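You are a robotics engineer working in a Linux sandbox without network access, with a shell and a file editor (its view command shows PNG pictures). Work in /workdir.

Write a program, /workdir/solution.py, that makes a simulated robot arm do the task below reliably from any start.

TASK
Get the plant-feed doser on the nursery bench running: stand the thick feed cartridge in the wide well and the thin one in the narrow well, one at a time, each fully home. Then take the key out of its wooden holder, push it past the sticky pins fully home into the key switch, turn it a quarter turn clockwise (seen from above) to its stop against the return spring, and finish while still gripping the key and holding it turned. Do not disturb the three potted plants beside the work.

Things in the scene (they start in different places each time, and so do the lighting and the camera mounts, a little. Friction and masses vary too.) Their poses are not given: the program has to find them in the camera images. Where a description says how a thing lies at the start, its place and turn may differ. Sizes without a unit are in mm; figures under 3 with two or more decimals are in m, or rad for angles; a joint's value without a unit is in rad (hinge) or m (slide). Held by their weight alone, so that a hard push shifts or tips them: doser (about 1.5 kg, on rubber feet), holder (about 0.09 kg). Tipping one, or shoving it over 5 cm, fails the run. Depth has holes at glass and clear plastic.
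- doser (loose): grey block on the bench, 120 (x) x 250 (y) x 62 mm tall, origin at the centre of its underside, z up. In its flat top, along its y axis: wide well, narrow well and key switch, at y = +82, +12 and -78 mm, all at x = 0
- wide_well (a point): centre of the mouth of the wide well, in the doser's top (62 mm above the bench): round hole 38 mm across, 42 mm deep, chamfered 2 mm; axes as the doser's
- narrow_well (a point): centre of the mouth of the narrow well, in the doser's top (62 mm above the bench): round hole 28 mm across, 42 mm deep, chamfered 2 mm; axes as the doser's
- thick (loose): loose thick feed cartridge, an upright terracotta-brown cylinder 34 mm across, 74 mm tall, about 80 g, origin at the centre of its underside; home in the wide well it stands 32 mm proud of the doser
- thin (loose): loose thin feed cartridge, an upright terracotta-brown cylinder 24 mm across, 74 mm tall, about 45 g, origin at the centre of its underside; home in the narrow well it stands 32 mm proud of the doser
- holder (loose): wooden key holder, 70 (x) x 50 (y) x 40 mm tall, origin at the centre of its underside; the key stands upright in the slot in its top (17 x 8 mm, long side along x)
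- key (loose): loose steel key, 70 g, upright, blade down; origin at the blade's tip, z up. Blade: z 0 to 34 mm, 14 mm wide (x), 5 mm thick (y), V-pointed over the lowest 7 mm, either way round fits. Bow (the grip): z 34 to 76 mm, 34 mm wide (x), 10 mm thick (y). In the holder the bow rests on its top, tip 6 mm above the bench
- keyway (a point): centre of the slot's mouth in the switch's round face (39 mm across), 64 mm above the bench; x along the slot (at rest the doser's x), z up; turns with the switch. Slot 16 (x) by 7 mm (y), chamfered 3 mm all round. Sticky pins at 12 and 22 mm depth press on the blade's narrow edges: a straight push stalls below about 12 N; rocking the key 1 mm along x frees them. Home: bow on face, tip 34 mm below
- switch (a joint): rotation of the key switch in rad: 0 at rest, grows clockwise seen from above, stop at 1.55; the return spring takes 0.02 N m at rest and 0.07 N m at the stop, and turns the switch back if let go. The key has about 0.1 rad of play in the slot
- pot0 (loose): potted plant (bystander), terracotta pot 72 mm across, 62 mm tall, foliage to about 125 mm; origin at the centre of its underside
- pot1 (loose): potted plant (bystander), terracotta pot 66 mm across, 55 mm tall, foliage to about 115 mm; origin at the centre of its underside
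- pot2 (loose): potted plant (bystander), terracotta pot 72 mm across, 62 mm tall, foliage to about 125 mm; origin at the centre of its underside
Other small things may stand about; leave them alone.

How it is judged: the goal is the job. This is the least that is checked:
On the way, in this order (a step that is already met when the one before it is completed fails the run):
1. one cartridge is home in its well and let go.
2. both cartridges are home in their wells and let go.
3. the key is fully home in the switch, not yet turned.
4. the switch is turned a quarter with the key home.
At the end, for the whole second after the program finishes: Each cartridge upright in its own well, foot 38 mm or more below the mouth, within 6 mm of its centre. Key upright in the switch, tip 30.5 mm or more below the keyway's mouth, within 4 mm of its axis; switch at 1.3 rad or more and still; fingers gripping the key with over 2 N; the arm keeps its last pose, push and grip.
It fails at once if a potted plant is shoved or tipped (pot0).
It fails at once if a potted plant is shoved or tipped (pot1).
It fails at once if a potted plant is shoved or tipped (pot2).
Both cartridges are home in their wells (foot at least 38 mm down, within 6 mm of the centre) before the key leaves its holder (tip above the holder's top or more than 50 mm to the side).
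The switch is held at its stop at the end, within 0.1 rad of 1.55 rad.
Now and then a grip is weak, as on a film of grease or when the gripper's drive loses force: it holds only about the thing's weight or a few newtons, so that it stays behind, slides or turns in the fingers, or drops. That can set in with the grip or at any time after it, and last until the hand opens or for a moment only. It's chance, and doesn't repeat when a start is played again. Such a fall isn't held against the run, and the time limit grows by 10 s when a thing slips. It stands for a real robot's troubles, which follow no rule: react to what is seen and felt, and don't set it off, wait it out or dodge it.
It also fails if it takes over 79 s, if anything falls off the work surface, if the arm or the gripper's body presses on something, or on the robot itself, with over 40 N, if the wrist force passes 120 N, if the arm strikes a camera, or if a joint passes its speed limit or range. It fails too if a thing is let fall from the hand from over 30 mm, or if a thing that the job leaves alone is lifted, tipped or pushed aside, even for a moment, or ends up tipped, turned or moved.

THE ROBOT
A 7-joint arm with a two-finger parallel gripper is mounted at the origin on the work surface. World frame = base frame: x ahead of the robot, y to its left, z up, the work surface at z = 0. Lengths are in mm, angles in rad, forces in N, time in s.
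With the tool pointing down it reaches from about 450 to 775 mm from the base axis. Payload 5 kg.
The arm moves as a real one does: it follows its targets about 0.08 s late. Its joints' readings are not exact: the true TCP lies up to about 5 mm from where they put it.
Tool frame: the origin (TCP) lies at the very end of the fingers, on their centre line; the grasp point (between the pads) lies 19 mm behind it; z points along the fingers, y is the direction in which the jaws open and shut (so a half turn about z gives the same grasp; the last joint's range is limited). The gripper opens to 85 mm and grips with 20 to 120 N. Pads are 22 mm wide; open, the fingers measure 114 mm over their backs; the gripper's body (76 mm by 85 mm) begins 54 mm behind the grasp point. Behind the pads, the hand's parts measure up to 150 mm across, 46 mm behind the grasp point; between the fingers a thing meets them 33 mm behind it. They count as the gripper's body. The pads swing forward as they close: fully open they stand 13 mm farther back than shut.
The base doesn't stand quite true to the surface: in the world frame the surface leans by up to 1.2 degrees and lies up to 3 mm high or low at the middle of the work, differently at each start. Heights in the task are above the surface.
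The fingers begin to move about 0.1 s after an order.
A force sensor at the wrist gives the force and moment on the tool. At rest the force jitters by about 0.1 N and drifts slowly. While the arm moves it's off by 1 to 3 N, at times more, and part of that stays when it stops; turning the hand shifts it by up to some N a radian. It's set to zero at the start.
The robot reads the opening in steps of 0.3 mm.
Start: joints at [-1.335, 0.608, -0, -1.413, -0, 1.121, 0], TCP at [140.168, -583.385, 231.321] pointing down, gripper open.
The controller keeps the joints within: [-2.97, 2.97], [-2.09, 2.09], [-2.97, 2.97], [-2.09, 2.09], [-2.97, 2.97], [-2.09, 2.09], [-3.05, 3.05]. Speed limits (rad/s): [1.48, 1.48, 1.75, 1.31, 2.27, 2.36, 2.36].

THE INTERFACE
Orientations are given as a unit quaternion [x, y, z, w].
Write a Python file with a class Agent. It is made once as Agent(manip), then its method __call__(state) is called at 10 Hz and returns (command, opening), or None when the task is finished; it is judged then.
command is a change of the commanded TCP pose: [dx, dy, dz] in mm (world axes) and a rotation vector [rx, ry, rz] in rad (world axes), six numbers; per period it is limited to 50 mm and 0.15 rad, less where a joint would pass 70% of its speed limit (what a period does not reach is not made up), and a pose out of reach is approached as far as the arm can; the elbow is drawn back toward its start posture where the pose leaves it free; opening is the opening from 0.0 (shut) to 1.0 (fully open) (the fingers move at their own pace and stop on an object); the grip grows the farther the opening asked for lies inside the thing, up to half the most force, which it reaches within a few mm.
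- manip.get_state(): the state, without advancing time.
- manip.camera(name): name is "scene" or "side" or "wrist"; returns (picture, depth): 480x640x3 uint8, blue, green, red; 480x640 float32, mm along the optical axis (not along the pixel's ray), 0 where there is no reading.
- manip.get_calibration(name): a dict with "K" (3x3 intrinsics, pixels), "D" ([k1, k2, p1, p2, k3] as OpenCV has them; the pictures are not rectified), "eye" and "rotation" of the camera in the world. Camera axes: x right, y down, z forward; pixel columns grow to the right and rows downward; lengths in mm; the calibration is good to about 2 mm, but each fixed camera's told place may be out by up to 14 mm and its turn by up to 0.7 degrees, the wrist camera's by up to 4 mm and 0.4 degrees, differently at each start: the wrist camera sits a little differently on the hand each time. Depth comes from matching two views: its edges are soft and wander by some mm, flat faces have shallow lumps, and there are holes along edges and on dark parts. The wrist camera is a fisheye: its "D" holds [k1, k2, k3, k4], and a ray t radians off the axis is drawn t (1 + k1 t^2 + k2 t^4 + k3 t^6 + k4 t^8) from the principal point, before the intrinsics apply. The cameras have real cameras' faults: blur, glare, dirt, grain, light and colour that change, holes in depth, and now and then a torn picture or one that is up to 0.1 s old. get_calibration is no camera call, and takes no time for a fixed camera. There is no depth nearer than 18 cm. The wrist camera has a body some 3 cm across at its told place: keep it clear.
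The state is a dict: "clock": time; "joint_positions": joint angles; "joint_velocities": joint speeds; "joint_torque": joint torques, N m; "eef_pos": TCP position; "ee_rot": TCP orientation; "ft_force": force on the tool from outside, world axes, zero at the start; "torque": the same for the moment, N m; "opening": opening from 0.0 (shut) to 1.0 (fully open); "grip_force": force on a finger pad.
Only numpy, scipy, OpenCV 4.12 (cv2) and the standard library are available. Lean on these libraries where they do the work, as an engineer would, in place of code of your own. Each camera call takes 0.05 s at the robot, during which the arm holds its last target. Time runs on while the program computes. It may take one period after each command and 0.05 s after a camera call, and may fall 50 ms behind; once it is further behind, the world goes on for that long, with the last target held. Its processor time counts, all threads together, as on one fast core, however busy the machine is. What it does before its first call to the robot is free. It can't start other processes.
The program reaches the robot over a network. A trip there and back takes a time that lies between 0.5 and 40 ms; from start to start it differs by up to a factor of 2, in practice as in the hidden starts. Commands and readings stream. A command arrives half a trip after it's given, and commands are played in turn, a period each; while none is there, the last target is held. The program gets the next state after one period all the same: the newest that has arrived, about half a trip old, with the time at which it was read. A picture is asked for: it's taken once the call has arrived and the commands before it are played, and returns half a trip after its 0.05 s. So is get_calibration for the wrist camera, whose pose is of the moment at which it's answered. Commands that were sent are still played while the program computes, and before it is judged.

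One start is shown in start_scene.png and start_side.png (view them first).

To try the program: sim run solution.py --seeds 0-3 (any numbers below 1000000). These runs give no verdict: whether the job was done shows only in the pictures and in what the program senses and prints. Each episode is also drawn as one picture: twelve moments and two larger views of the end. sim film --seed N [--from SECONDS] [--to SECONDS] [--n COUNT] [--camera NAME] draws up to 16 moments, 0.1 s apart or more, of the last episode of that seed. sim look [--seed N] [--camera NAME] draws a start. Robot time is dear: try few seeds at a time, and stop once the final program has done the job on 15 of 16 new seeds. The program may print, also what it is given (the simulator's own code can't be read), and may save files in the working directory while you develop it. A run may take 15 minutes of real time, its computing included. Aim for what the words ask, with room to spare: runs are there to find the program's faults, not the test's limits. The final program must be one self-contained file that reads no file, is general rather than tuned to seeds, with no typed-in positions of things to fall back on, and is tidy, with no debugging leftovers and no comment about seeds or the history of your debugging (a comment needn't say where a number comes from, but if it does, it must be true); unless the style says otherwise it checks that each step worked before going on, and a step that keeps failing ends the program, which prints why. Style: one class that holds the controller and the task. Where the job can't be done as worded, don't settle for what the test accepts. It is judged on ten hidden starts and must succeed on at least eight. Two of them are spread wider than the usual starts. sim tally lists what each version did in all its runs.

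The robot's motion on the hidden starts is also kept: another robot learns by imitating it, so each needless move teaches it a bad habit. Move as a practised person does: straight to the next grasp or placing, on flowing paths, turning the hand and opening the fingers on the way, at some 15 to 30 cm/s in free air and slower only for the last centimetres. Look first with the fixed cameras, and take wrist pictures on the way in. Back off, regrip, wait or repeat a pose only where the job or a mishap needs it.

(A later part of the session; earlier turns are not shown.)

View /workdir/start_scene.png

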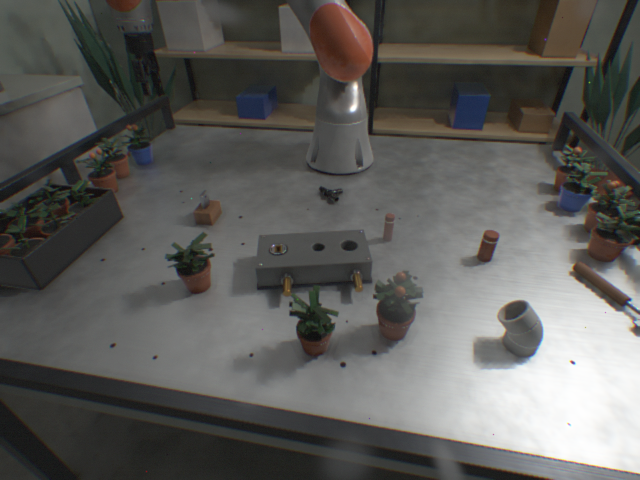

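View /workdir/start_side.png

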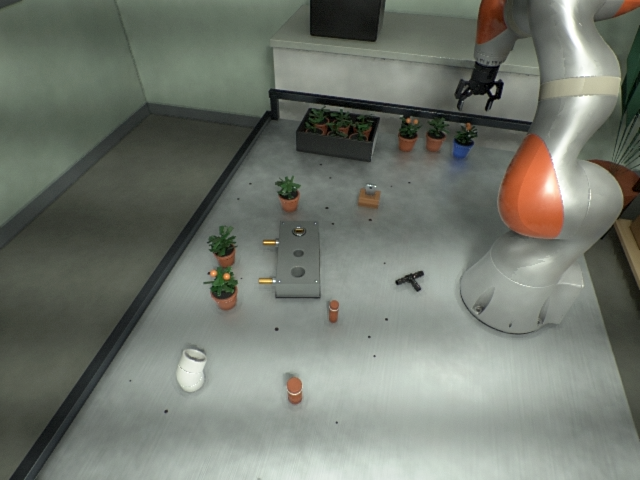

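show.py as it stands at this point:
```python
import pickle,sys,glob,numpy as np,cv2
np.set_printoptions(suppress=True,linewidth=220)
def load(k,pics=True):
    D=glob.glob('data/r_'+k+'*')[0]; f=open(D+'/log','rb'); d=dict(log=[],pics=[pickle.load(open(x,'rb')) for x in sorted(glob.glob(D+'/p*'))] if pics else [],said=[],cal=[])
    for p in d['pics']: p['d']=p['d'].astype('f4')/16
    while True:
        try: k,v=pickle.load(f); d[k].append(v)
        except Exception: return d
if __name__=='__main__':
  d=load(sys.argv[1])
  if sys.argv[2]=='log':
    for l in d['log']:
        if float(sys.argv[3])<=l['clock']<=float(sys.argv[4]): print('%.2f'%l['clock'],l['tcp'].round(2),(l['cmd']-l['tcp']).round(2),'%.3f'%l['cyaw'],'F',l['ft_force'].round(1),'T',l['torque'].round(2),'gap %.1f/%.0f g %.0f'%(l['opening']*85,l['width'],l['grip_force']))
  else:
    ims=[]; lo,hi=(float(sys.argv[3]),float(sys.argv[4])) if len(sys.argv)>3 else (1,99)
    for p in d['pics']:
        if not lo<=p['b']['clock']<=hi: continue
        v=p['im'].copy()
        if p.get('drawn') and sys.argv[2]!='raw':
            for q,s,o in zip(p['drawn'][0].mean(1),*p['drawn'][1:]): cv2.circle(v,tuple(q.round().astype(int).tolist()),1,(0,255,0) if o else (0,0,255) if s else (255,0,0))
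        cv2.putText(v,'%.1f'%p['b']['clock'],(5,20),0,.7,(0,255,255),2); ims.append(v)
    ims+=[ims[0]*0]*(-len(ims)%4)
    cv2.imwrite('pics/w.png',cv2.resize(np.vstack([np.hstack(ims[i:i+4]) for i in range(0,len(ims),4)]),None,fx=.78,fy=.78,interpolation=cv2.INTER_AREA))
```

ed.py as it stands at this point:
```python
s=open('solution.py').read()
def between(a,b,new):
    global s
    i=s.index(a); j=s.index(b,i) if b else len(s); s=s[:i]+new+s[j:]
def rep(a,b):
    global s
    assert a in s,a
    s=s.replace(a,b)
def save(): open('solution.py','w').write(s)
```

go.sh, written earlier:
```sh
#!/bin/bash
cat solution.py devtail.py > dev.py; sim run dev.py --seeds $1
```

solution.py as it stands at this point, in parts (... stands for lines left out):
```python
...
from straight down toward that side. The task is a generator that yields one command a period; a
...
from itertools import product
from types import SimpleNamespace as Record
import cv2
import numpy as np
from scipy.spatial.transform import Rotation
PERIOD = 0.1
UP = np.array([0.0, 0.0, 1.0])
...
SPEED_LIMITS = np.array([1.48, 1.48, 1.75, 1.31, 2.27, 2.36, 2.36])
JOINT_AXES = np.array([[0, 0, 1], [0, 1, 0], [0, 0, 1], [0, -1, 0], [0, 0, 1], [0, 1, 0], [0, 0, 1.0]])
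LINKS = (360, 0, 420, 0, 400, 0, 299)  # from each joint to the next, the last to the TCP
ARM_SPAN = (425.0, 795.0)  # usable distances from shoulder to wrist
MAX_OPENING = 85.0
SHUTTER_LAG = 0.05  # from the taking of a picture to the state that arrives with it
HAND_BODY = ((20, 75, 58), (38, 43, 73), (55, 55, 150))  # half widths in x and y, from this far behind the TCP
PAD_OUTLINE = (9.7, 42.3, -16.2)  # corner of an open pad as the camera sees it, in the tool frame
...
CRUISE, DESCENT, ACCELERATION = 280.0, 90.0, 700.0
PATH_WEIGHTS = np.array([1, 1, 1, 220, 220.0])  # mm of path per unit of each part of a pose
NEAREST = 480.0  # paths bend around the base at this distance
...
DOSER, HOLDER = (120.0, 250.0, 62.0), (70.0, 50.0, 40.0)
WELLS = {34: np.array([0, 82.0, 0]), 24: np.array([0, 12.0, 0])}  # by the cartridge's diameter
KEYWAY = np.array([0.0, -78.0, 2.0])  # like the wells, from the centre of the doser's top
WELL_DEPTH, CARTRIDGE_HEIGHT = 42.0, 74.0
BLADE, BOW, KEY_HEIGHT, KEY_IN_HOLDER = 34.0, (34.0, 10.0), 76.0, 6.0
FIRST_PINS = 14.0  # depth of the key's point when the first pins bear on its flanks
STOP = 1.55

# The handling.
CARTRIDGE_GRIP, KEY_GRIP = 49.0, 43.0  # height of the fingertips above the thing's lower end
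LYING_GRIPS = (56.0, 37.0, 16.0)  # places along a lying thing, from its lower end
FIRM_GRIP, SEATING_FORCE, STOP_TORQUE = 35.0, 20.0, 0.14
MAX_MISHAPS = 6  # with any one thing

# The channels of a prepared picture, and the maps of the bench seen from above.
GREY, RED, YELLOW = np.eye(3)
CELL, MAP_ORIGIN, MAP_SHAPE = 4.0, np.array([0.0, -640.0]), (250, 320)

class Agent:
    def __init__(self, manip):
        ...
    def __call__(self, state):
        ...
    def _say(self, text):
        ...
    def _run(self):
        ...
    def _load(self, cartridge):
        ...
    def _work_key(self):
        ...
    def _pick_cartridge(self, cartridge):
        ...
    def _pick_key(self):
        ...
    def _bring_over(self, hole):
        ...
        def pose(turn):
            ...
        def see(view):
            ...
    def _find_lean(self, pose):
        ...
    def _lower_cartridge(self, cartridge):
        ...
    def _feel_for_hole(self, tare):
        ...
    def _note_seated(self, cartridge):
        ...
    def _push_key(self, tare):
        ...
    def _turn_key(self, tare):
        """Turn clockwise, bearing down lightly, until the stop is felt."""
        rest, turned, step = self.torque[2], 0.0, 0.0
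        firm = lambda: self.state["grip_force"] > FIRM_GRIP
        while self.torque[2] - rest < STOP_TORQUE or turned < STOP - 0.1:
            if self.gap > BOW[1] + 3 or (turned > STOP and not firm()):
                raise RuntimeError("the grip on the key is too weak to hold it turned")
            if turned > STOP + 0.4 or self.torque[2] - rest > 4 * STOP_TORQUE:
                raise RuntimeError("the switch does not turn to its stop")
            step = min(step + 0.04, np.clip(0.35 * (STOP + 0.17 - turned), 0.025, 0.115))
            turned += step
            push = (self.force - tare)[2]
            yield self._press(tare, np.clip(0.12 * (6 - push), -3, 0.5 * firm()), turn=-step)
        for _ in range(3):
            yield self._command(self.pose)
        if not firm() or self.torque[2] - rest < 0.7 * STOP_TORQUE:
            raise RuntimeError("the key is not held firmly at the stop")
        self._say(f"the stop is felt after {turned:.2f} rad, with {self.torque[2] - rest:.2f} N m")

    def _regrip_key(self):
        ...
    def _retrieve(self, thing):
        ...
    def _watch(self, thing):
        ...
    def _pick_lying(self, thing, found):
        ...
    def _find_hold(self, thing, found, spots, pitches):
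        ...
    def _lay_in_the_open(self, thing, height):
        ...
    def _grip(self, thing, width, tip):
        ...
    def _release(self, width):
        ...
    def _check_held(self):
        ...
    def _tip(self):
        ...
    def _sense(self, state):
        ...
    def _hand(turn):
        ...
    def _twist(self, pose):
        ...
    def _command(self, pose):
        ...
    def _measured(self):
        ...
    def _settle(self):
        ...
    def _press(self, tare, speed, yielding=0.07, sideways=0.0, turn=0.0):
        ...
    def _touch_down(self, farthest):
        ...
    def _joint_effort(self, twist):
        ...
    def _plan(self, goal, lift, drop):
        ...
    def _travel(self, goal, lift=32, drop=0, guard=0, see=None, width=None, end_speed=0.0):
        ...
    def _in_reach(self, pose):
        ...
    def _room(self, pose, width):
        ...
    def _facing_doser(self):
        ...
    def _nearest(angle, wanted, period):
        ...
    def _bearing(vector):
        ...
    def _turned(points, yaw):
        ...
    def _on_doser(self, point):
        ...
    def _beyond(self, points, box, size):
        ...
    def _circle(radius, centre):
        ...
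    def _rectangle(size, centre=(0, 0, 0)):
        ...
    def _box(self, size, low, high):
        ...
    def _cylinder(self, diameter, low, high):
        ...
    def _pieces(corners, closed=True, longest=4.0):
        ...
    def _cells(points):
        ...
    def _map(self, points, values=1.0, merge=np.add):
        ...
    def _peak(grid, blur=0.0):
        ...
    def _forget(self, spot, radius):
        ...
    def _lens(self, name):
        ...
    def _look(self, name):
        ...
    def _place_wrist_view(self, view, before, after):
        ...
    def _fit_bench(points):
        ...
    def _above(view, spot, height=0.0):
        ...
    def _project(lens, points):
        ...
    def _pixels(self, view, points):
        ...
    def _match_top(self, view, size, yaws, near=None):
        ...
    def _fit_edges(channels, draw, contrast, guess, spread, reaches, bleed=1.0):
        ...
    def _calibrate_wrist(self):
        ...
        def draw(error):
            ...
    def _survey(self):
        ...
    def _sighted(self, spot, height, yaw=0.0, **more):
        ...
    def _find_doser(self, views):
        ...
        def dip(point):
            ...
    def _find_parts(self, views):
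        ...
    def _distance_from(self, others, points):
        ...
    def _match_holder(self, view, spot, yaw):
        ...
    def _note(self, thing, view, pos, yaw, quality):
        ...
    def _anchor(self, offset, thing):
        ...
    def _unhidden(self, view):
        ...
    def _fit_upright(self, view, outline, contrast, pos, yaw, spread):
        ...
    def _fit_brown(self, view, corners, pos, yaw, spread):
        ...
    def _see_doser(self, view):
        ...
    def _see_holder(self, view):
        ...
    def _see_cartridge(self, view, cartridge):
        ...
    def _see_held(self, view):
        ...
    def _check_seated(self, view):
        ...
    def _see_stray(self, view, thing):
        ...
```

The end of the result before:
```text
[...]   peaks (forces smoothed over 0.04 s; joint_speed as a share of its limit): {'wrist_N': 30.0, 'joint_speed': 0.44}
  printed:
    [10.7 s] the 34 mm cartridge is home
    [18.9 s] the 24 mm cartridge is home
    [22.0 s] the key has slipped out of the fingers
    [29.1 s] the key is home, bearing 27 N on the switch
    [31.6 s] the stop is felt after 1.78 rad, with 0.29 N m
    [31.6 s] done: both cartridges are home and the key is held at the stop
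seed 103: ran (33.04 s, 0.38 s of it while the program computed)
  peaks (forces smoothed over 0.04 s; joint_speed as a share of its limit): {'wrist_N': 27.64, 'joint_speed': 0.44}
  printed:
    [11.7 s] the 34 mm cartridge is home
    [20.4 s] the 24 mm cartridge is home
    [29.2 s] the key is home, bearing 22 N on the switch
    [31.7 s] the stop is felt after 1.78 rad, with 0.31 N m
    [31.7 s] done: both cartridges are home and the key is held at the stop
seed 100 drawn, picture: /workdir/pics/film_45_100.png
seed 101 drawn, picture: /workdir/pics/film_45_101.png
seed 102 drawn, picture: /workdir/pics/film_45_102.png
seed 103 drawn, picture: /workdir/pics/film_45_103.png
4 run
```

```bash
cd /workdir && ./go.sh 101 | cut -c1-160 | tee /tmp/o; K=$(grep -o 'r_[0-9._-]*' /tmp/o | head -1 | cut -c3-); python3 show.py $K log 25.5 31 | cut -c1-150; ls data | head -50
```

View /workdir/pics/film_45_101.png

```text
seed 101: ran (30.2 s, 0.56 s of it while the program computed)
  peaks (forces smoothed over 0.04 s; joint_speed as a share of its limit): {'wrist_N': 27.85, 'joint_speed': 0.45}
  printed:
    log r_1241.31_207.42
    [ 5.1 s]    cartridge d=[-5.9 -2.  -2.7] drift 0.0 q 0.80 False
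    [ 5.2 s]    cartridge d=[-0.6 -0.   0.9] drift 1.1 q 0.79 True
    [ 8.4 s]    held [ 0.3  0.  49. ] pitch -0.00 True
    [ 8.4 s]    doser d=[-1.8 -1.4  0.7] drift 0.3 q 0.89 True
    [11.6 s] the 34 mm cartridge is home
    [12.7 s]    cartridge d=[ 5.   1.8 -0.4] drift 0.4 q 0.81 True
    [15.9 s]    held [-0.6  0.  49. ] pitch 0.00 True
    [15.9 s]    doser d=[-0.5 -0.4 -0.3] drift 0.3 q 0.91 True
    [19.1 s] the 24 mm cartridge is home
    [20.3 s]    holder d=[ -5.7 -15.7  -1. ] drift 0.1 q 0.87 True
    [23.7 s]    held [-0.6  0.  43. ] pitch 0.00 True
    [23.7 s]    doser d=[-0.8 -0.1 -0.7] drift 0.0 q 0.79 True
    [27.2 s] the key is home, bearing 28 N on the switch
    [28.9 s] the stop is felt after 1.50 rad, with 0.15 N m
    [28.9 s] done: both cartridges are home and the key is held at the stop
seed 101 drawn, picture: /workdir/pics/film_46_101.png
1 run
25.58 [ 652.7  -123.62   83.26] [ 0.02 -0.   -2.99] 0.073 F [-1.  -2.3 -0.6] T [ 0.05 -0.01 -0.13] gap 8.9/0 g 60
25.68 [ 652.53 -123.64   81.66] [-0.02 -0.01 -3.  ] 0.073 F [-5.2 -2.7  3.1] T [-0.01  0.92 -0.12] gap 8.9/0 g 61
25.78 [ 652.18 -123.67   80.02] [-0.05 -0.02 -2.95] 0.073 F [-7.9 -2.8  2.8] T [-0.07  1.55 -0.13] gap 8.9/0 g 61
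25.88 [ 652.01 -123.69   78.39] [-0.1  -0.02 -2.92] 0.073 F [-5.5 -2.5  1.8] T [-0.03  1.06 -0.11] gap 8.9/0 g 61
25.98 [ 651.86 -123.72   76.84] [-0.04 -0.   -2.97] 0.073 F [-3.7 -2.4  1.9] T [ 0.01  0.65 -0.12] gap 8.9/0 g 61
26.08 [ 651.78 -123.73   75.29] [-0.    0.01 -3.03] 0.073 F [-3.  -2.5  1.7] T [ 0.03  0.4  -0.11] gap 8.9/0 g 61
26.18 [ 651.76 -123.74   73.72] [ 0.01  0.01 -3.05] 0.073 F [-2.6 -2.3  3.1] T [ 0.05  0.31 -0.13] gap 8.9/0 g 61
26.28 [ 651.97 -123.78   72.39] [-0.2   0.04 -3.33] 0.073 F [-1.6 -2.1 10. ] T [ 0.11 -0.   -0.1 ] gap 8.9/0 g 62
26.38 [ 652.07 -123.8    70.85] [-0.31  0.06 -3.38] 0.073 F [-0.9 -2.1  6.4] T [ 0.04 -0.11 -0.11] gap 8.9/0 g 62
26.48 [ 652.02 -123.77   69.13] [-0.24  0.04 -3.26] 0.073 F [-0.2 -2.2  3.4] T [ 0.05 -0.29 -0.11] gap 8.9/0 g 61
26.58 [ 652.   -123.75   67.45] [-0.19  0.02 -2.18] 0.073 F [ 0.  -2.1  2. ] T [ 0.07 -0.38 -0.11] gap 8.9/0 g 61
26.68 [ 651.99 -123.74   66.04] [-0.14  0.01 -1.37] 0.073 F [ 0.3 -2.   1.1] T [ 0.07 -0.43 -0.11] gap 8.9/0 g 61
26.78 [ 652.02 -123.73   65.31] [-0.13  0.01 -1.25] 0.073 F [ 0.1 -2.   1.2] T [ 0.07 -0.38 -0.11] gap 8.9/0 g 61
26.88 [ 652.04 -123.73   64.7 ] [-0.15  0.01 -1.24] 0.073 F [-0.5 -2.1  1.8] T [ 0.07 -0.31 -0.11] gap 8.9/0 g 61
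26.98 [ 652.05 -123.73   64.1 ] [-0.16  0.   -1.23] 0.073 F [-0.8 -2.1  5.7] T [ 0.09 -0.19 -0.13] gap 8.9/0 g 61
27.08 [ 652.18 -123.75   63.88] [-0.42  0.07 -1.25] 0.073 F [-4.5 -1.2 17.9] T [ 0.22  0.59 -0.1 ] gap 8.9/0 g 63
27.18 [ 652.25 -123.77   63.72] [-0.78  0.15 -0.84] 0.033 F [-6.8 -0.8 26.5] T [ 0.31  1.12 -0.1 ] gap 8.9/0 g 64
27.28 [ 652.21 -123.77   63.72] [-0.93  0.2  -0.58] -0.047 F [-5.4 -0.8 26.2] T [ 0.3   0.91 -0.07] gap 8.9/0 g 64
27.38 [ 652.05 -123.7    63.81] [-0.77  0.14 -0.49] -0.162 F [-2.5 -1.4 20.1] T [ 0.25  0.22 -0.07] gap 8.9/0 g 64
27.48 [ 651.92 -123.63   63.91] [-0.61  0.1  -0.46] -0.277 F [-0.5 -0.8 15.5] T [ 0.28 -0.2  -0.06] gap 8.9/0 g 63
27.58 [ 651.87 -123.6    63.96] [-0.51  0.11 -0.41] -0.392 F [-0.3 -0.7 13.1] T [ 0.11 -0.27 -0.04] gap 8.9/0 g 62
27.68 [ 651.84 -123.6    64.01] [-0.49  0.12 -0.38] -0.507 F [-0.8 -2.1 11.8] T [-0.04 -0.24 -0.05] gap 8.9/0 g 62
27.78 [ 651.81 -123.57   64.04] [-0.42  0.12 -0.35] -0.622 F [-0.2 -1.  10. ] T [ 0.08 -0.28 -0.04] gap 8.9/0 g 62
27.88 [ 651.8  -123.48   64.06] [-0.34  0.1  -0.32] -0.737 F [ 0.2 -0.3  9.3] T [ 0.25 -0.32 -0.02] gap 8.9/0 g 62
27.98 [ 651.81 -123.37   64.09] [-0.3   0.06 -0.31] -0.852 F [-0.2 -0.4  8.3] T [ 0.35 -0.29 -0.  ] gap 8.9/0 g 62
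28.08 [ 651.83 -123.27   64.11] [-0.28  0.1  -0.3 ] -0.967 F [-0.5  0.9  7.6] T [ 0.44 -0.26  0.01] gap 8.9/0 g 62
28.18 [ 651.86 -123.15   64.12] [-0.25  0.18 -0.28] -1.082 F [-0.4  1.7  7.2] T [ 0.46 -0.27  0.04] gap 8.9/0 g 61
28.28 [ 651.93 -123.01   64.13] [-0.2   0.23 -0.27] -1.197 F [0.9 1.6 6.7] T [ 0.45 -0.38  0.05] gap 8.9/0 g 61
28.38 [ 652.06 -122.83   64.16] [-0.16  0.27 -0.29] -1.312 F [1.4 1.8 6. ] T [ 0.38 -0.6   0.06] gap 8.9/0 g 61
28.48 [ 652.24 -122.64   64.18] [-0.12  0.3  -0.31] -1.427 F [2.5 1.7 5.1] T [ 0.3  -0.71  0.07] gap 8.9/0 g 61
28.58 [ 652.35 -122.53   64.17] [-0.23  0.18 -0.3 ] -1.427 F [ 2.2 -0.2  5.3] T [ 0.06 -0.52  0.07] gap 8.9/0 g 61
28.68 [ 652.46 -122.45   64.18] [-0.34  0.1  -0.31] -1.427 F [ 1.1 -1.4  6. ] T [-0.21 -0.3   0.07] gap 8.9/0 g 61
28.78 [ 652.48 -122.47   64.17] [-0.37  0.13 -0.29] -1.427 F [ 1.3 -1.2  5.5] T [-0.21 -0.4   0.06] gap 8.9/0 g 61
28.88 [ 652.49 -122.48   64.17] [-0.37  0.13 -0.3 ] -1.427 F [ 1.5 -1.   5.3] T [-0.2  -0.42  0.06] gap 8.9/0 g 61
r_1205.45_194.00
r_1213.94_139.68
r_1213.94_189.67
r_1227.82_172.15
r_1241.31_207.42
r_1243.74_175.74
s0.pkl
s1.pkl
s2.pkl
s3.pkl
s4.pkl
s5.pkl
s6.pkl
s7.pkl
survey.pkl
```

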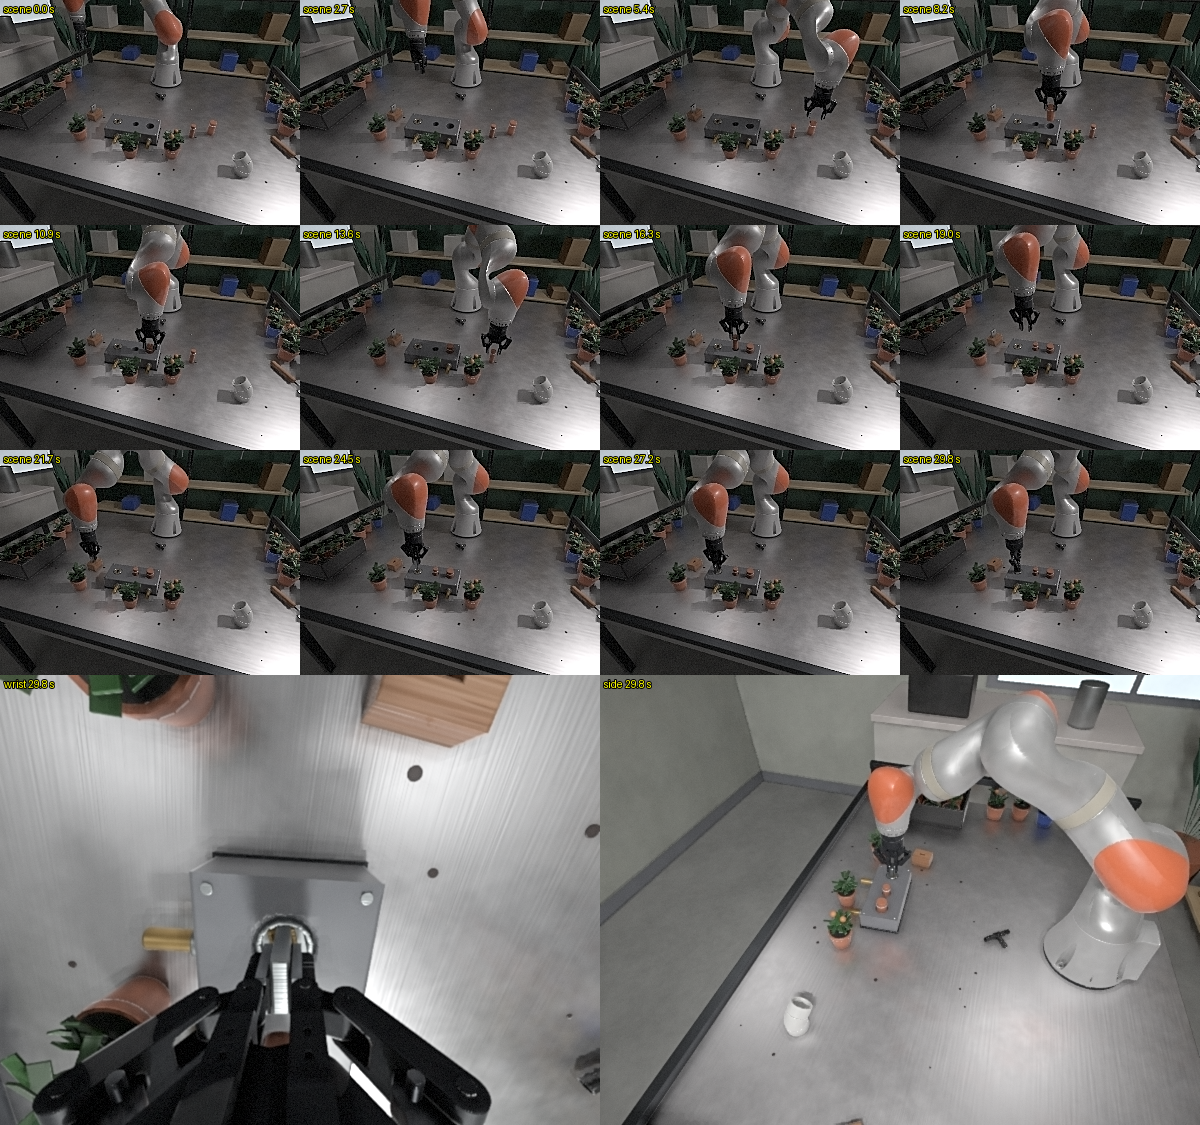

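```bash
cd /workdir && cat > t10.py <<'EOF'
from show import *
import os
for k in sorted(os.listdir('data')):
    if not k.startswith('r_'): continue
    d=load(k[2:],False); t=[c for c,s in d['said'] if 'key is home' in s]
    if not t: continue
    L=[l for l in d['log'] if l['clock']>=t[-1]-0.11]; y0=L[0]['cyaw']
    from scipy.spatial.transform import Rotation as R
    yaw=lambda l: np.arctan2(*R.from_quat(l['ee_rot']).apply([1,0,0])[1::-1])
    print(k); print(' cmd ',np.array([y0-l['cyaw'] for l in L]).round(2)); print(' meas',np.array([(yaw(L[0])-yaw(l)+1)%(2*np.pi)-1 for l in L]).round(2)); print(' T   ',np.array([l['torque'][2]-L[0]['torque'][2] for l in L]).round(2))
EOF
python3 t10.py
```

```text
r_1205.45_194.00
 cmd  [0.   0.04 0.12 0.24 0.35 0.46 0.58 0.7  0.81 0.92 1.04 1.16 1.27 1.38 1.5  1.58 1.63 1.66 1.68 1.71 1.73 1.76 1.78 1.78 1.78 1.78 1.78]
 meas [0.   0.   0.01 0.05 0.13 0.24 0.35 0.47 0.58 0.7  0.81 0.93 1.04 1.16 1.27 1.39 1.5  1.57 1.62 1.66 1.69 1.71 1.74 1.76 1.78 1.78 1.78]
 T    [ 0.   -0.03  0.04  0.04  0.03  0.04  0.06  0.05  0.05  0.05  0.06  0.05  0.06  0.07  0.07  0.08  0.06  0.07  0.06  0.07  0.08  0.07  0.12  0.22  0.28  0.28  0.28]
r_1213.94_189.67
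 cmd  [0.   0.04 0.12 0.24 0.35 0.46 0.58 0.7  0.81 0.92 1.04 1.16 1.27 1.38 1.5  1.58 1.63 1.66 1.68 1.71 1.73 1.76 1.76 1.76 1.76 1.76]
 meas [ 0.   -0.    0.01  0.05  0.13  0.24  0.35  0.47  0.58  0.7   0.81  0.93  1.04  1.16  1.27  1.39  1.5   1.57  1.62  1.66  1.69  1.71  1.74  1.76  1.76  1.76]
 T    [ 0.   -0.01  0.03  0.06  0.08  0.07  0.08  0.09  0.1   0.12  0.1   0.11  0.12  0.12  0.12  0.13  0.11  0.12  0.12  0.11  0.11  0.12  0.19  0.28  0.27  0.28]
r_1227.82_172.15
 cmd  [0.   0.04 0.12 0.24 0.35 0.46 0.58 0.7  0.81 0.92 1.04 1.16 1.27 1.38 1.5  1.58 1.63 1.66 1.68 1.71 1.73 1.76 1.78 1.78 1.78 1.78 1.78]
 meas [ 0.   -0.    0.01  0.05  0.13  0.24  0.35  0.47  0.58  0.7   0.81  0.93  1.04  1.16  1.27  1.39  1.5   1.57  1.62  1.66  1.69  1.71  1.74  1.76  1.78  1.78  1.78]
 T    [ 0.   -0.01  0.02  0.02  0.03  0.04  0.03  0.04  0.05  0.05  0.05  0.07  0.08  0.08  0.08  0.08  0.07  0.08  0.06  0.06  0.08  0.06  0.11  0.21  0.28  0.31  0.28]
r_1241.31_207.42
 cmd  [0.   0.04 0.12 0.24 0.35 0.46 0.58 0.7  0.81 0.92 1.04 1.16 1.27 1.38 1.5  1.5  1.5  1.5  1.5 ]
 meas [ 0.   -0.    0.01  0.05  0.14  0.25  0.36  0.48  0.59  0.71  0.82  0.94  1.05  1.17  1.28  1.4   1.49  1.5   1.5 ]
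 T    [0.   0.   0.03 0.04 0.05 0.06 0.05 0.07 0.08 0.1  0.12 0.14 0.15 0.17 0.17 0.17 0.18 0.17 0.16]
r_1243.74_175.74
 cmd  [0.   0.04 0.12 0.24 0.35 0.46 0.58 0.7  0.81 0.92 1.04 1.16 1.27 1.38 1.5  1.58 1.63 1.66 1.68 1.71 1.73 1.76 1.78 1.81 1.81 1.81 1.81 1.81]
 meas [0.   0.   0.01 0.04 0.12 0.23 0.34 0.46 0.57 0.69 0.8  0.92 1.03 1.15 1.26 1.38 1.49 1.57 1.62 1.66 1.68 1.71 1.73 1.76 1.78 1.8  1.81 1.81]
 T    [0.   0.02 0.08 0.07 0.06 0.05 0.04 0.03 0.05 0.05 0.06 0.06 0.07 0.06 0.07 0.07 0.07 0.08 0.05 0.06 0.07 0.06 0.08 0.13 0.2  0.28 0.3  0.28]
```

```bash
cd /workdir && cat > e6.py <<'EOF'
from ed import *
between("        rest, turned, step = self.torque[2]","            step = min(step + 0.04",
'''        rest, turned, step = self.torque[2], 0.0, 0.0
        free = rest  # the reading drifts as the hand turns, so the stop is told by its rise from just before
        firm = lambda: self.state["grip_force"] > FIRM_GRIP
        while turned < STOP or self.torque[2] - free < STOP_TORQUE:
            if self.gap > BOW[1] + 3 or (turned > STOP and not firm()):
                raise RuntimeError("the grip on the key is too weak to hold it turned")
            if turned > STOP + 0.4 or self.torque[2] - rest > JAM_TORQUE:
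                raise RuntimeError("the switch does not turn to its stop")
            if turned < STOP:
                free = self.torque[2]
''')
rep("self.torque[2] - rest < 0.7 * STOP_TORQUE","self.torque[2] - free < 0.7 * STOP_TORQUE")
rep("with {self.torque[2] - rest:.2f} N m","bearing {self.torque[2] - free:.2f} N m")
rep("FIRM_GRIP, SEATING_FORCE, STOP_TORQUE = 35.0, 20.0, 0.14","FIRM_GRIP, SEATING_FORCE = 35.0, 20.0\nSTOP_TORQUE, JAM_TORQUE = 0.1, 0.6  # N m")
save()
EOF
python3 e6.py; sim run solution.py --seeds 101; sim run solution.py --seeds 104-107
```

```text
seed 101: ran (30.52 s, 0.34 s of it while the program computed)
  peaks (forces smoothed over 0.04 s; joint_speed as a share of its limit): {'wrist_N': 27.75, 'joint_speed': 0.45}
  printed:
    [11.4 s] the 34 mm cartridge is home
    [18.8 s] the 24 mm cartridge is home
    [26.7 s] the key is home, bearing 28 N on the switch
    [29.2 s] the stop is felt after 1.78 rad, bearing 0.26 N m
    [29.2 s] done: both cartridges are home and the key is held at the stop
seed 101 drawn, picture: /workdir/pics/film_47_101.png
1 run
seed 104: ran (31.61 s, 0.38 s of it while the program computed)
  peaks (forces smoothed over 0.04 s; joint_speed as a share of its limit): {'wrist_N': 29.92, 'joint_speed': 0.44}
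  printed:
    [11.5 s] the 34 mm cartridge is home
    [19.9 s] the 24 mm cartridge is home
    [27.8 s] the key is home, bearing 26 N on the switch
    [30.3 s] the stop is felt after 1.78 rad, bearing 0.22 N m
    [30.3 s] done: both cartridges are home and the key is held at the stop
seed 105: ran (31.09 s, 0.4 s of it while the program computed)
  peaks (forces smoothed over 0.04 s; joint_speed as a share of its limit): {'wrist_N': 33.37, 'joint_speed': 0.43}
  printed:
    [10.9 s] the 34 mm cartridge is home
    [19.3 s] the 24 mm cartridge is home
    [27.3 s] the key is home, bearing 33 N on the switch
    [29.8 s] the stop is felt after 1.78 rad, bearing 0.25 N m
    [29.8 s] done: both cartridges are home and the key is held at the stop
seed 106: ran (30.84 s, 0.41 s of it while the program computed)
  peaks (forces smoothed over 0.04 s; joint_speed as a share of its limit): {'wrist_N': 28.72, 'joint_speed': 0.45}
  printed:
    [11.6 s] the 34 mm cartridge is home
    [19.5 s] the 24 mm cartridge is home
    [27.0 s] the key is home, bearing 22 N on the switch
    [29.5 s] the stop is felt after 1.78 rad, bearing 0.25 N m
    [29.5 s] done: both cartridges are home and the key is held at the stop
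seed 107: ran (31.16 s, 0.38 s of it while the program computed)
  peaks (forces smoothed over 0.04 s; joint_speed as a share of its limit): {'wrist_N': 32.54, 'joint_speed': 0.43}
  printed:
    [11.3 s] the 34 mm cartridge is home
    [18.9 s] the 24 mm cartridge is home
    [27.3 s] the key is home, bearing 27 N on the switch
    [29.8 s] the stop is felt after 1.78 rad, bearing 0.25 N m
    [29.8 s] done: both cartridges are home and the key is held at the stop
seed 104 drawn, picture: /workdir/pics/film_51_104.png
seed 105 drawn, picture: /workdir/pics/film_51_105.png
seed 106 drawn, picture: /workdir/pics/film_51_106.png
seed 107 drawn, picture: /workdir/pics/film_51_107.png
4 run
```

```bash
cd /workdir && sim run solution.py --seeds 108-113
```

```text
seed 108: ran (33.96 s, 0.38 s of it while the program computed)
  peaks (forces smoothed over 0.04 s; joint_speed as a share of its limit): {'wrist_N': 28.68, 'joint_speed': 0.48}
  printed:
    [11.1 s] the 34 mm cartridge is home
    [21.6 s] the 24 mm cartridge is home
    [30.1 s] the key is home, bearing 21 N on the switch
    [32.6 s] the stop is felt after 1.78 rad, bearing 0.22 N m
    [32.6 s] done: both cartridges are home and the key is held at the stop
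seed 109: ran (31.7 s, 0.38 s of it while the program computed)
  peaks (forces smoothed over 0.04 s; joint_speed as a share of its limit): {'wrist_N': 30.43, 'joint_speed': 0.47}
  printed:
    [10.8 s] the 34 mm cartridge is home
    [18.6 s] the 24 mm cartridge is home
    [27.9 s] the key is home, bearing 25 N on the switch
    [30.4 s] the stop is felt after 1.78 rad, bearing 0.28 N m
    [30.4 s] done: both cartridges are home and the key is held at the stop
seed 110: ran (31.92 s, 0.38 s of it while the program computed)
  peaks (forces smoothed over 0.04 s; joint_speed as a share of its limit): {'wrist_N': 34.09, 'joint_speed': 0.51}
  printed:
    [12.5 s] the 34 mm cartridge is home
    [19.9 s] the 24 mm cartridge is home
    [28.1 s] the key is home, bearing 31 N on the switch
    [30.6 s] the stop is felt after 1.78 rad, bearing 0.23 N m
    [30.6 s] done: both cartridges are home and the key is held at the stop
seed 111: ran (33.2 s, 0.38 s of it while the program computed)
  peaks (forces smoothed over 0.04 s; joint_speed as a share of its limit): {'wrist_N': 30.43, 'joint_speed': 0.49}
  printed:
    [12.2 s] the 34 mm cartridge is home
    [21.7 s] the 24 mm cartridge is home
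    [29.4 s] the key is home, bearing 23 N on the switch
    [31.9 s] the stop is felt after 1.78 rad, bearing 0.20 N m
    [31.9 s] done: both cartridges are home and the key is held at the stop
seed 112: ran (32.5 s, 0.33 s of it while the program computed)
  peaks (forces smoothed over 0.04 s; joint_speed as a share of its limit): {'wrist_N': 28.48, 'joint_speed': 0.48}
  printed:
    [11.7 s] the 34 mm cartridge is home
    [19.6 s] the 24 mm cartridge is home
    [28.6 s] the key is home, bearing 27 N on the switch
    [31.2 s] the stop is felt after 1.81 rad, bearing 0.29 N m
    [31.2 s] done: both cartridges are home and the key is held at the stop
seed 113: ran (30.91 s, 0.33 s of it while the program computed)
  peaks (forces smoothed over 0.04 s; joint_speed as a share of its limit): {'wrist_N': 33.05, 'joint_speed': 0.56}
  printed:
    [10.9 s] the 34 mm cartridge is home
    [18.1 s] the 24 mm cartridge is home
    [27.1 s] the key is home, bearing 27 N on the switch
    [29.6 s] the stop is felt after 1.78 rad, bearing 0.28 N m
    [29.6 s] done: both cartridges are home and the key is held at the stop
seed 108 drawn, picture: /workdir/pics/film_57_108.png
seed 109 drawn, picture: /workdir/pics/film_57_109.png
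seed 110 drawn, picture: /workdir/pics/film_57_110.png
seed 111 drawn, picture: /workdir/pics/film_57_111.png
seed 112 drawn, picture: /workdir/pics/film_57_112.png
seed 113 drawn, picture: /workdir/pics/film_57_113.png
6 run
```

```bash
cd /workdir && sim run solution.py --seeds 114-119; sim tally | tail -6
```

```text
seed 114: ran (32.23 s, 0.36 s of it while the program computed)
  peaks (forces smoothed over 0.04 s; joint_speed as a share of its limit): {'wrist_N': 29.65, 'joint_speed': 0.44}
  printed:
    [13.1 s] the 34 mm cartridge is home
    [20.8 s] the 24 mm cartridge is home
    [28.4 s] the key is home, bearing 25 N on the switch
    [30.9 s] the stop is felt after 1.78 rad, bearing 0.24 N m
    [30.9 s] done: both cartridges are home and the key is held at the stop
seed 115: ran (31.42 s, 0.38 s of it while the program computed)
  peaks (forces smoothed over 0.04 s; joint_speed as a share of its limit): {'wrist_N': 31.94, 'joint_speed': 0.43}
  printed:
    [11.4 s] the 34 mm cartridge is home
    [18.8 s] the 24 mm cartridge is home
    [27.6 s] the key is home, bearing 29 N on the switch
    [30.1 s] the stop is felt after 1.78 rad, bearing 0.21 N m
    [30.1 s] done: both cartridges are home and the key is held at the stop
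seed 116: ran (33.07 s, 0.34 s of it while the program computed)
  peaks (forces smoothed over 0.04 s; joint_speed as a share of its limit): {'wrist_N': 34.97, 'joint_speed': 0.46}
  printed:
    [13.3 s] the 34 mm cartridge is home
    [20.6 s] the 24 mm cartridge is home
    [29.2 s] the key is home, bearing 29 N on the switch
    [31.8 s] the stop is felt after 1.78 rad, bearing 0.24 N m
    [31.8 s] done: both cartridges are home and the key is held at the stop
seed 117: ran (35.85 s, 0.38 s of it while the program computed)
  peaks (forces smoothed over 0.04 s; joint_speed as a share of its limit): {'wrist_N': 34.44, 'joint_speed': 0.5}
  printed:
    [11.7 s] the 34 mm cartridge is home
    [19.9 s] the 24 mm cartridge is home
    [29.9 s] the key has slid up in the fingers
    [32.0 s] the key is home, bearing 29 N on the switch
    [34.5 s] the stop is felt after 1.78 rad, bearing 0.19 N m
    [34.5 s] done: both cartridges are home and the key is held at the stop
seed 118: ran (32.29 s, 0.33 s of it while the program computed)
  peaks (forces smoothed over 0.04 s; joint_speed as a share of its limit): {'wrist_N': 29.24, 'joint_speed': 0.44}
  printed:
    [11.5 s] the 34 mm cartridge is home
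    [18.9 s] the 24 mm cartridge is home
    [28.5 s] the key is home, bearing 26 N on the switch
    [31.0 s] the stop is felt after 1.78 rad, bearing 0.28 N m
    [31.0 s] done: both cartridges are home and the key is held at the stop
seed 119: ran (31.29 s, 0.33 s of it while the program computed)
  peaks (forces smoothed over 0.04 s; joint_speed as a share of its limit): {'wrist_N': 30.14, 'joint_speed': 0.54}
  printed:
    [11.2 s] the 34 mm cartridge is home
    [18.8 s] the 24 mm cartridge is home
    [27.5 s] the key is home, bearing 21 N on the switch
    [30.0 s] the stop is felt after 1.78 rad, bearing 0.24 N m
    [30.0 s] done: both cartridges are home and the key is held at the stop
seed 114 drawn, picture: /workdir/pics/film_63_114.png
seed 115 drawn, picture: /workdir/pics/film_63_115.png
seed 116 drawn, picture: /workdir/pics/film_63_116.png
seed 117 drawn, picture: /workdir/pics/film_63_117.png
seed 118 drawn, picture: /workdir/pics/film_63_118.png
seed 119 drawn, picture: /workdir/pics/film_63_119.png
6 run
version 16, devdrop.py: 1 runs, on seeds 15; peak wrist force 57 N, highest fall 90 mm, largest shift of a thing to be left alone 0 mm
version 17, devdrop.py: 1 runs, on seeds 12; peak wrist force 34 N, highest fall 74 mm, largest shift of a thing to be left alone 0 mm
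version 18, devdrop.py: 1 runs, on seeds 12; peak wrist force 31 N, highest fall 64 mm, largest shift of a thing to be left alone 0 mm
version 19, solution.py: 4 runs, on seeds 100-103; peak wrist force 31 N, highest fall 0 mm, largest shift of a thing to be left alone 0 mm
version 20, dev.py: 1 runs, on seeds 101; peak wrist force 28 N, highest fall 0 mm, largest shift of a thing to be left alone 0 mm
version 21, solution.py as it stands: 17 runs, on seeds 101,104-119; peak wrist force 35 N, highest fall 0 mm, largest shift of a thing to be left alone 0 mm
```

```bash
cd /workdir && python3 - <<'EOF'
import cv2,glob,numpy as np
ims=[]
for s in range(104,120):
    im=cv2.imread(sorted(glob.glob(f'pics/film_*_{s}.png'))[-1]); b=im[675:]
    w=b[130:380,160:410]; sd=cv2.resize(b[120:340,790:1010],(250,250),interpolation=cv2.INTER_CUBIC)
    t=np.hstack([w,sd]).copy(); cv2.putText(t,str(s),(4,20),0,.7,(0,255,255),2); ims.append(t)
cv2.imwrite('pics/ends.png',np.vstack([np.hstack(ims[i:i+4]) for i in range(0,16,4)]))
EOF
sim tally | sed -n 9,19p; grep -niE 'seed|debug|todo|open\(|import' solution.py; wc -l solution.py
```

View /workdir/pics/ends.png

```text
version 17, devdrop.py: 1 runs, on seeds 12; peak wrist force 34 N, highest fall 74 mm, largest shift of a thing to be left alone 0 mm
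version 18, devdrop.py: 1 runs, on seeds 12; peak wrist force 31 N, highest fall 64 mm, largest shift of a thing to be left alone 0 mm
version 19, solution.py: 4 runs, on seeds 100-103; peak wrist force 31 N, highest fall 0 mm, largest shift of a thing to be left alone 0 mm
version 20, dev.py: 1 runs, on seeds 101; peak wrist force 28 N, highest fall 0 mm, largest shift of a thing to be left alone 0 mm
version 21, solution.py as it stands: 17 runs, on seeds 101,104-119; peak wrist force 35 N, highest fall 0 mm, largest shift of a thing to be left alone 0 mm
11:from itertools import product
12:from types import SimpleNamespace as Record
14:import cv2
15:import numpy as np
16:from scipy.spatial.transform import Rotation
356:            yield from self._lay_in_the_open(thing, self.pose[2] - found.support)
369:    def _lay_in_the_open(self, thing, height):
1097 solution.py
```

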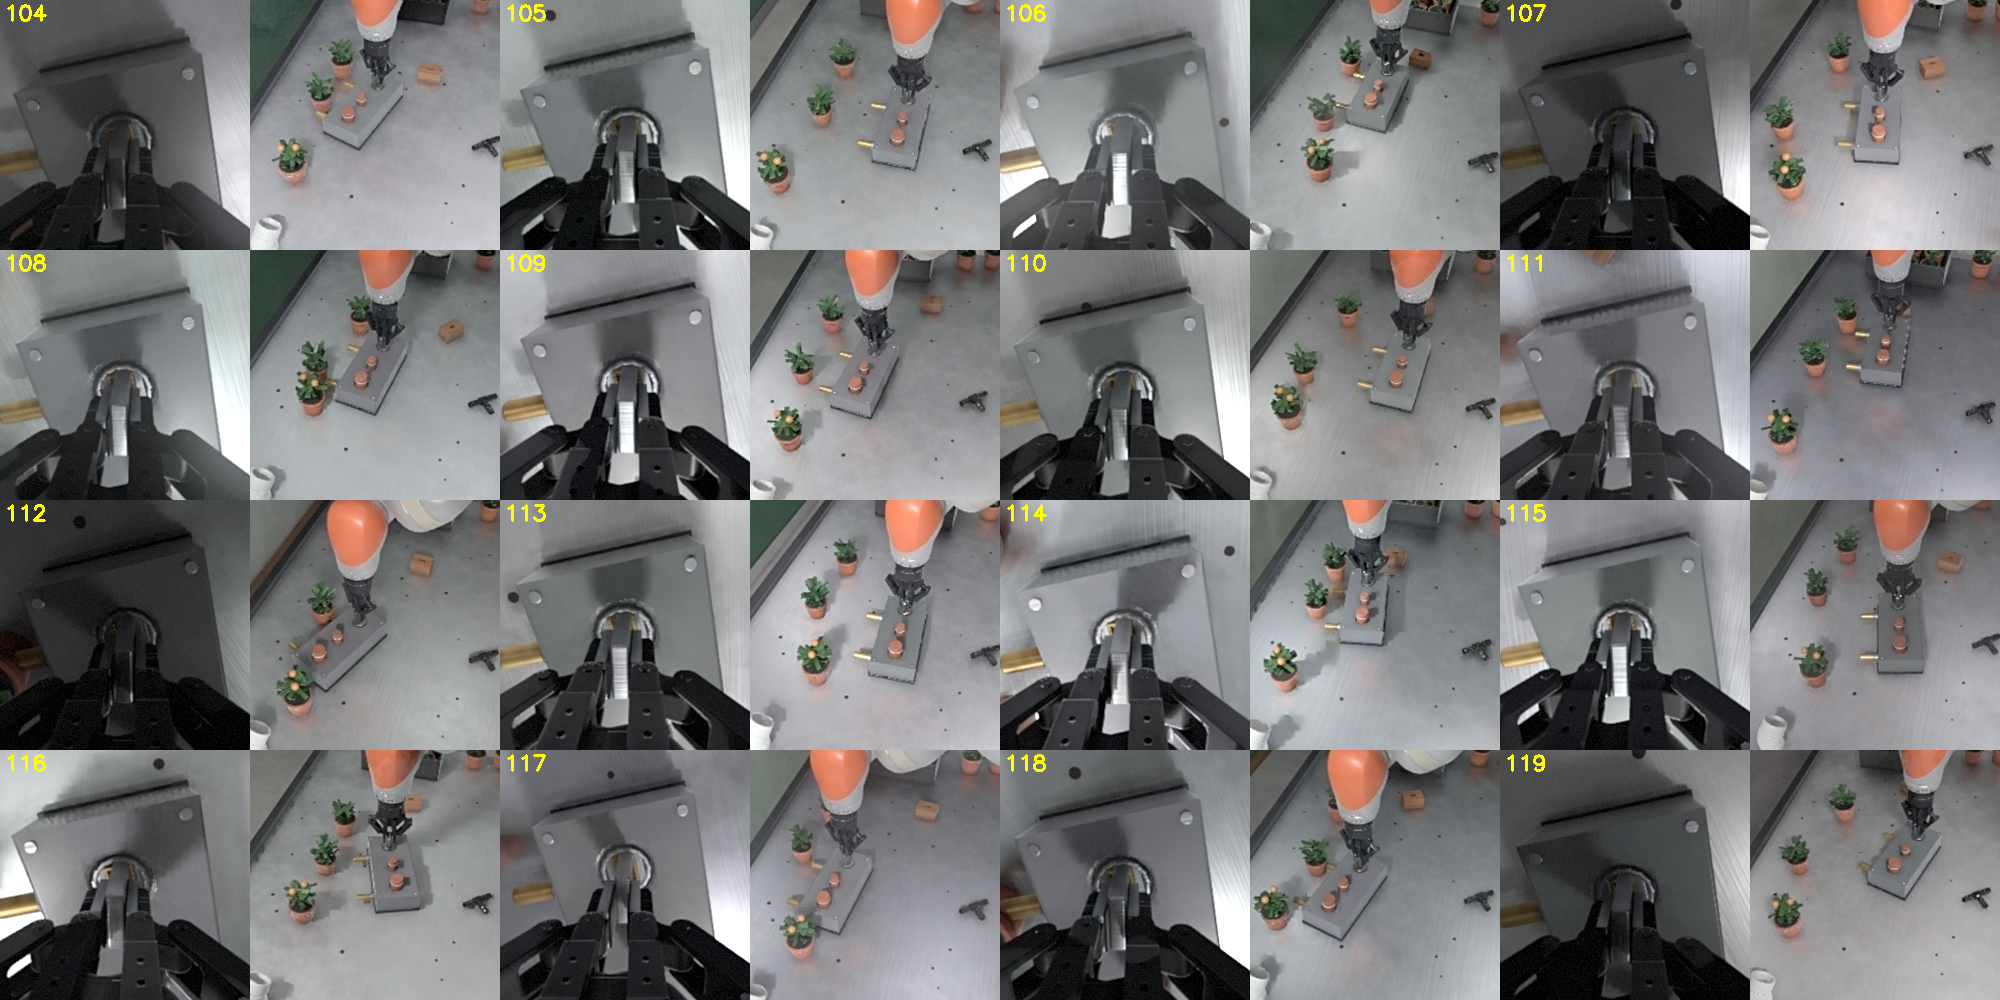

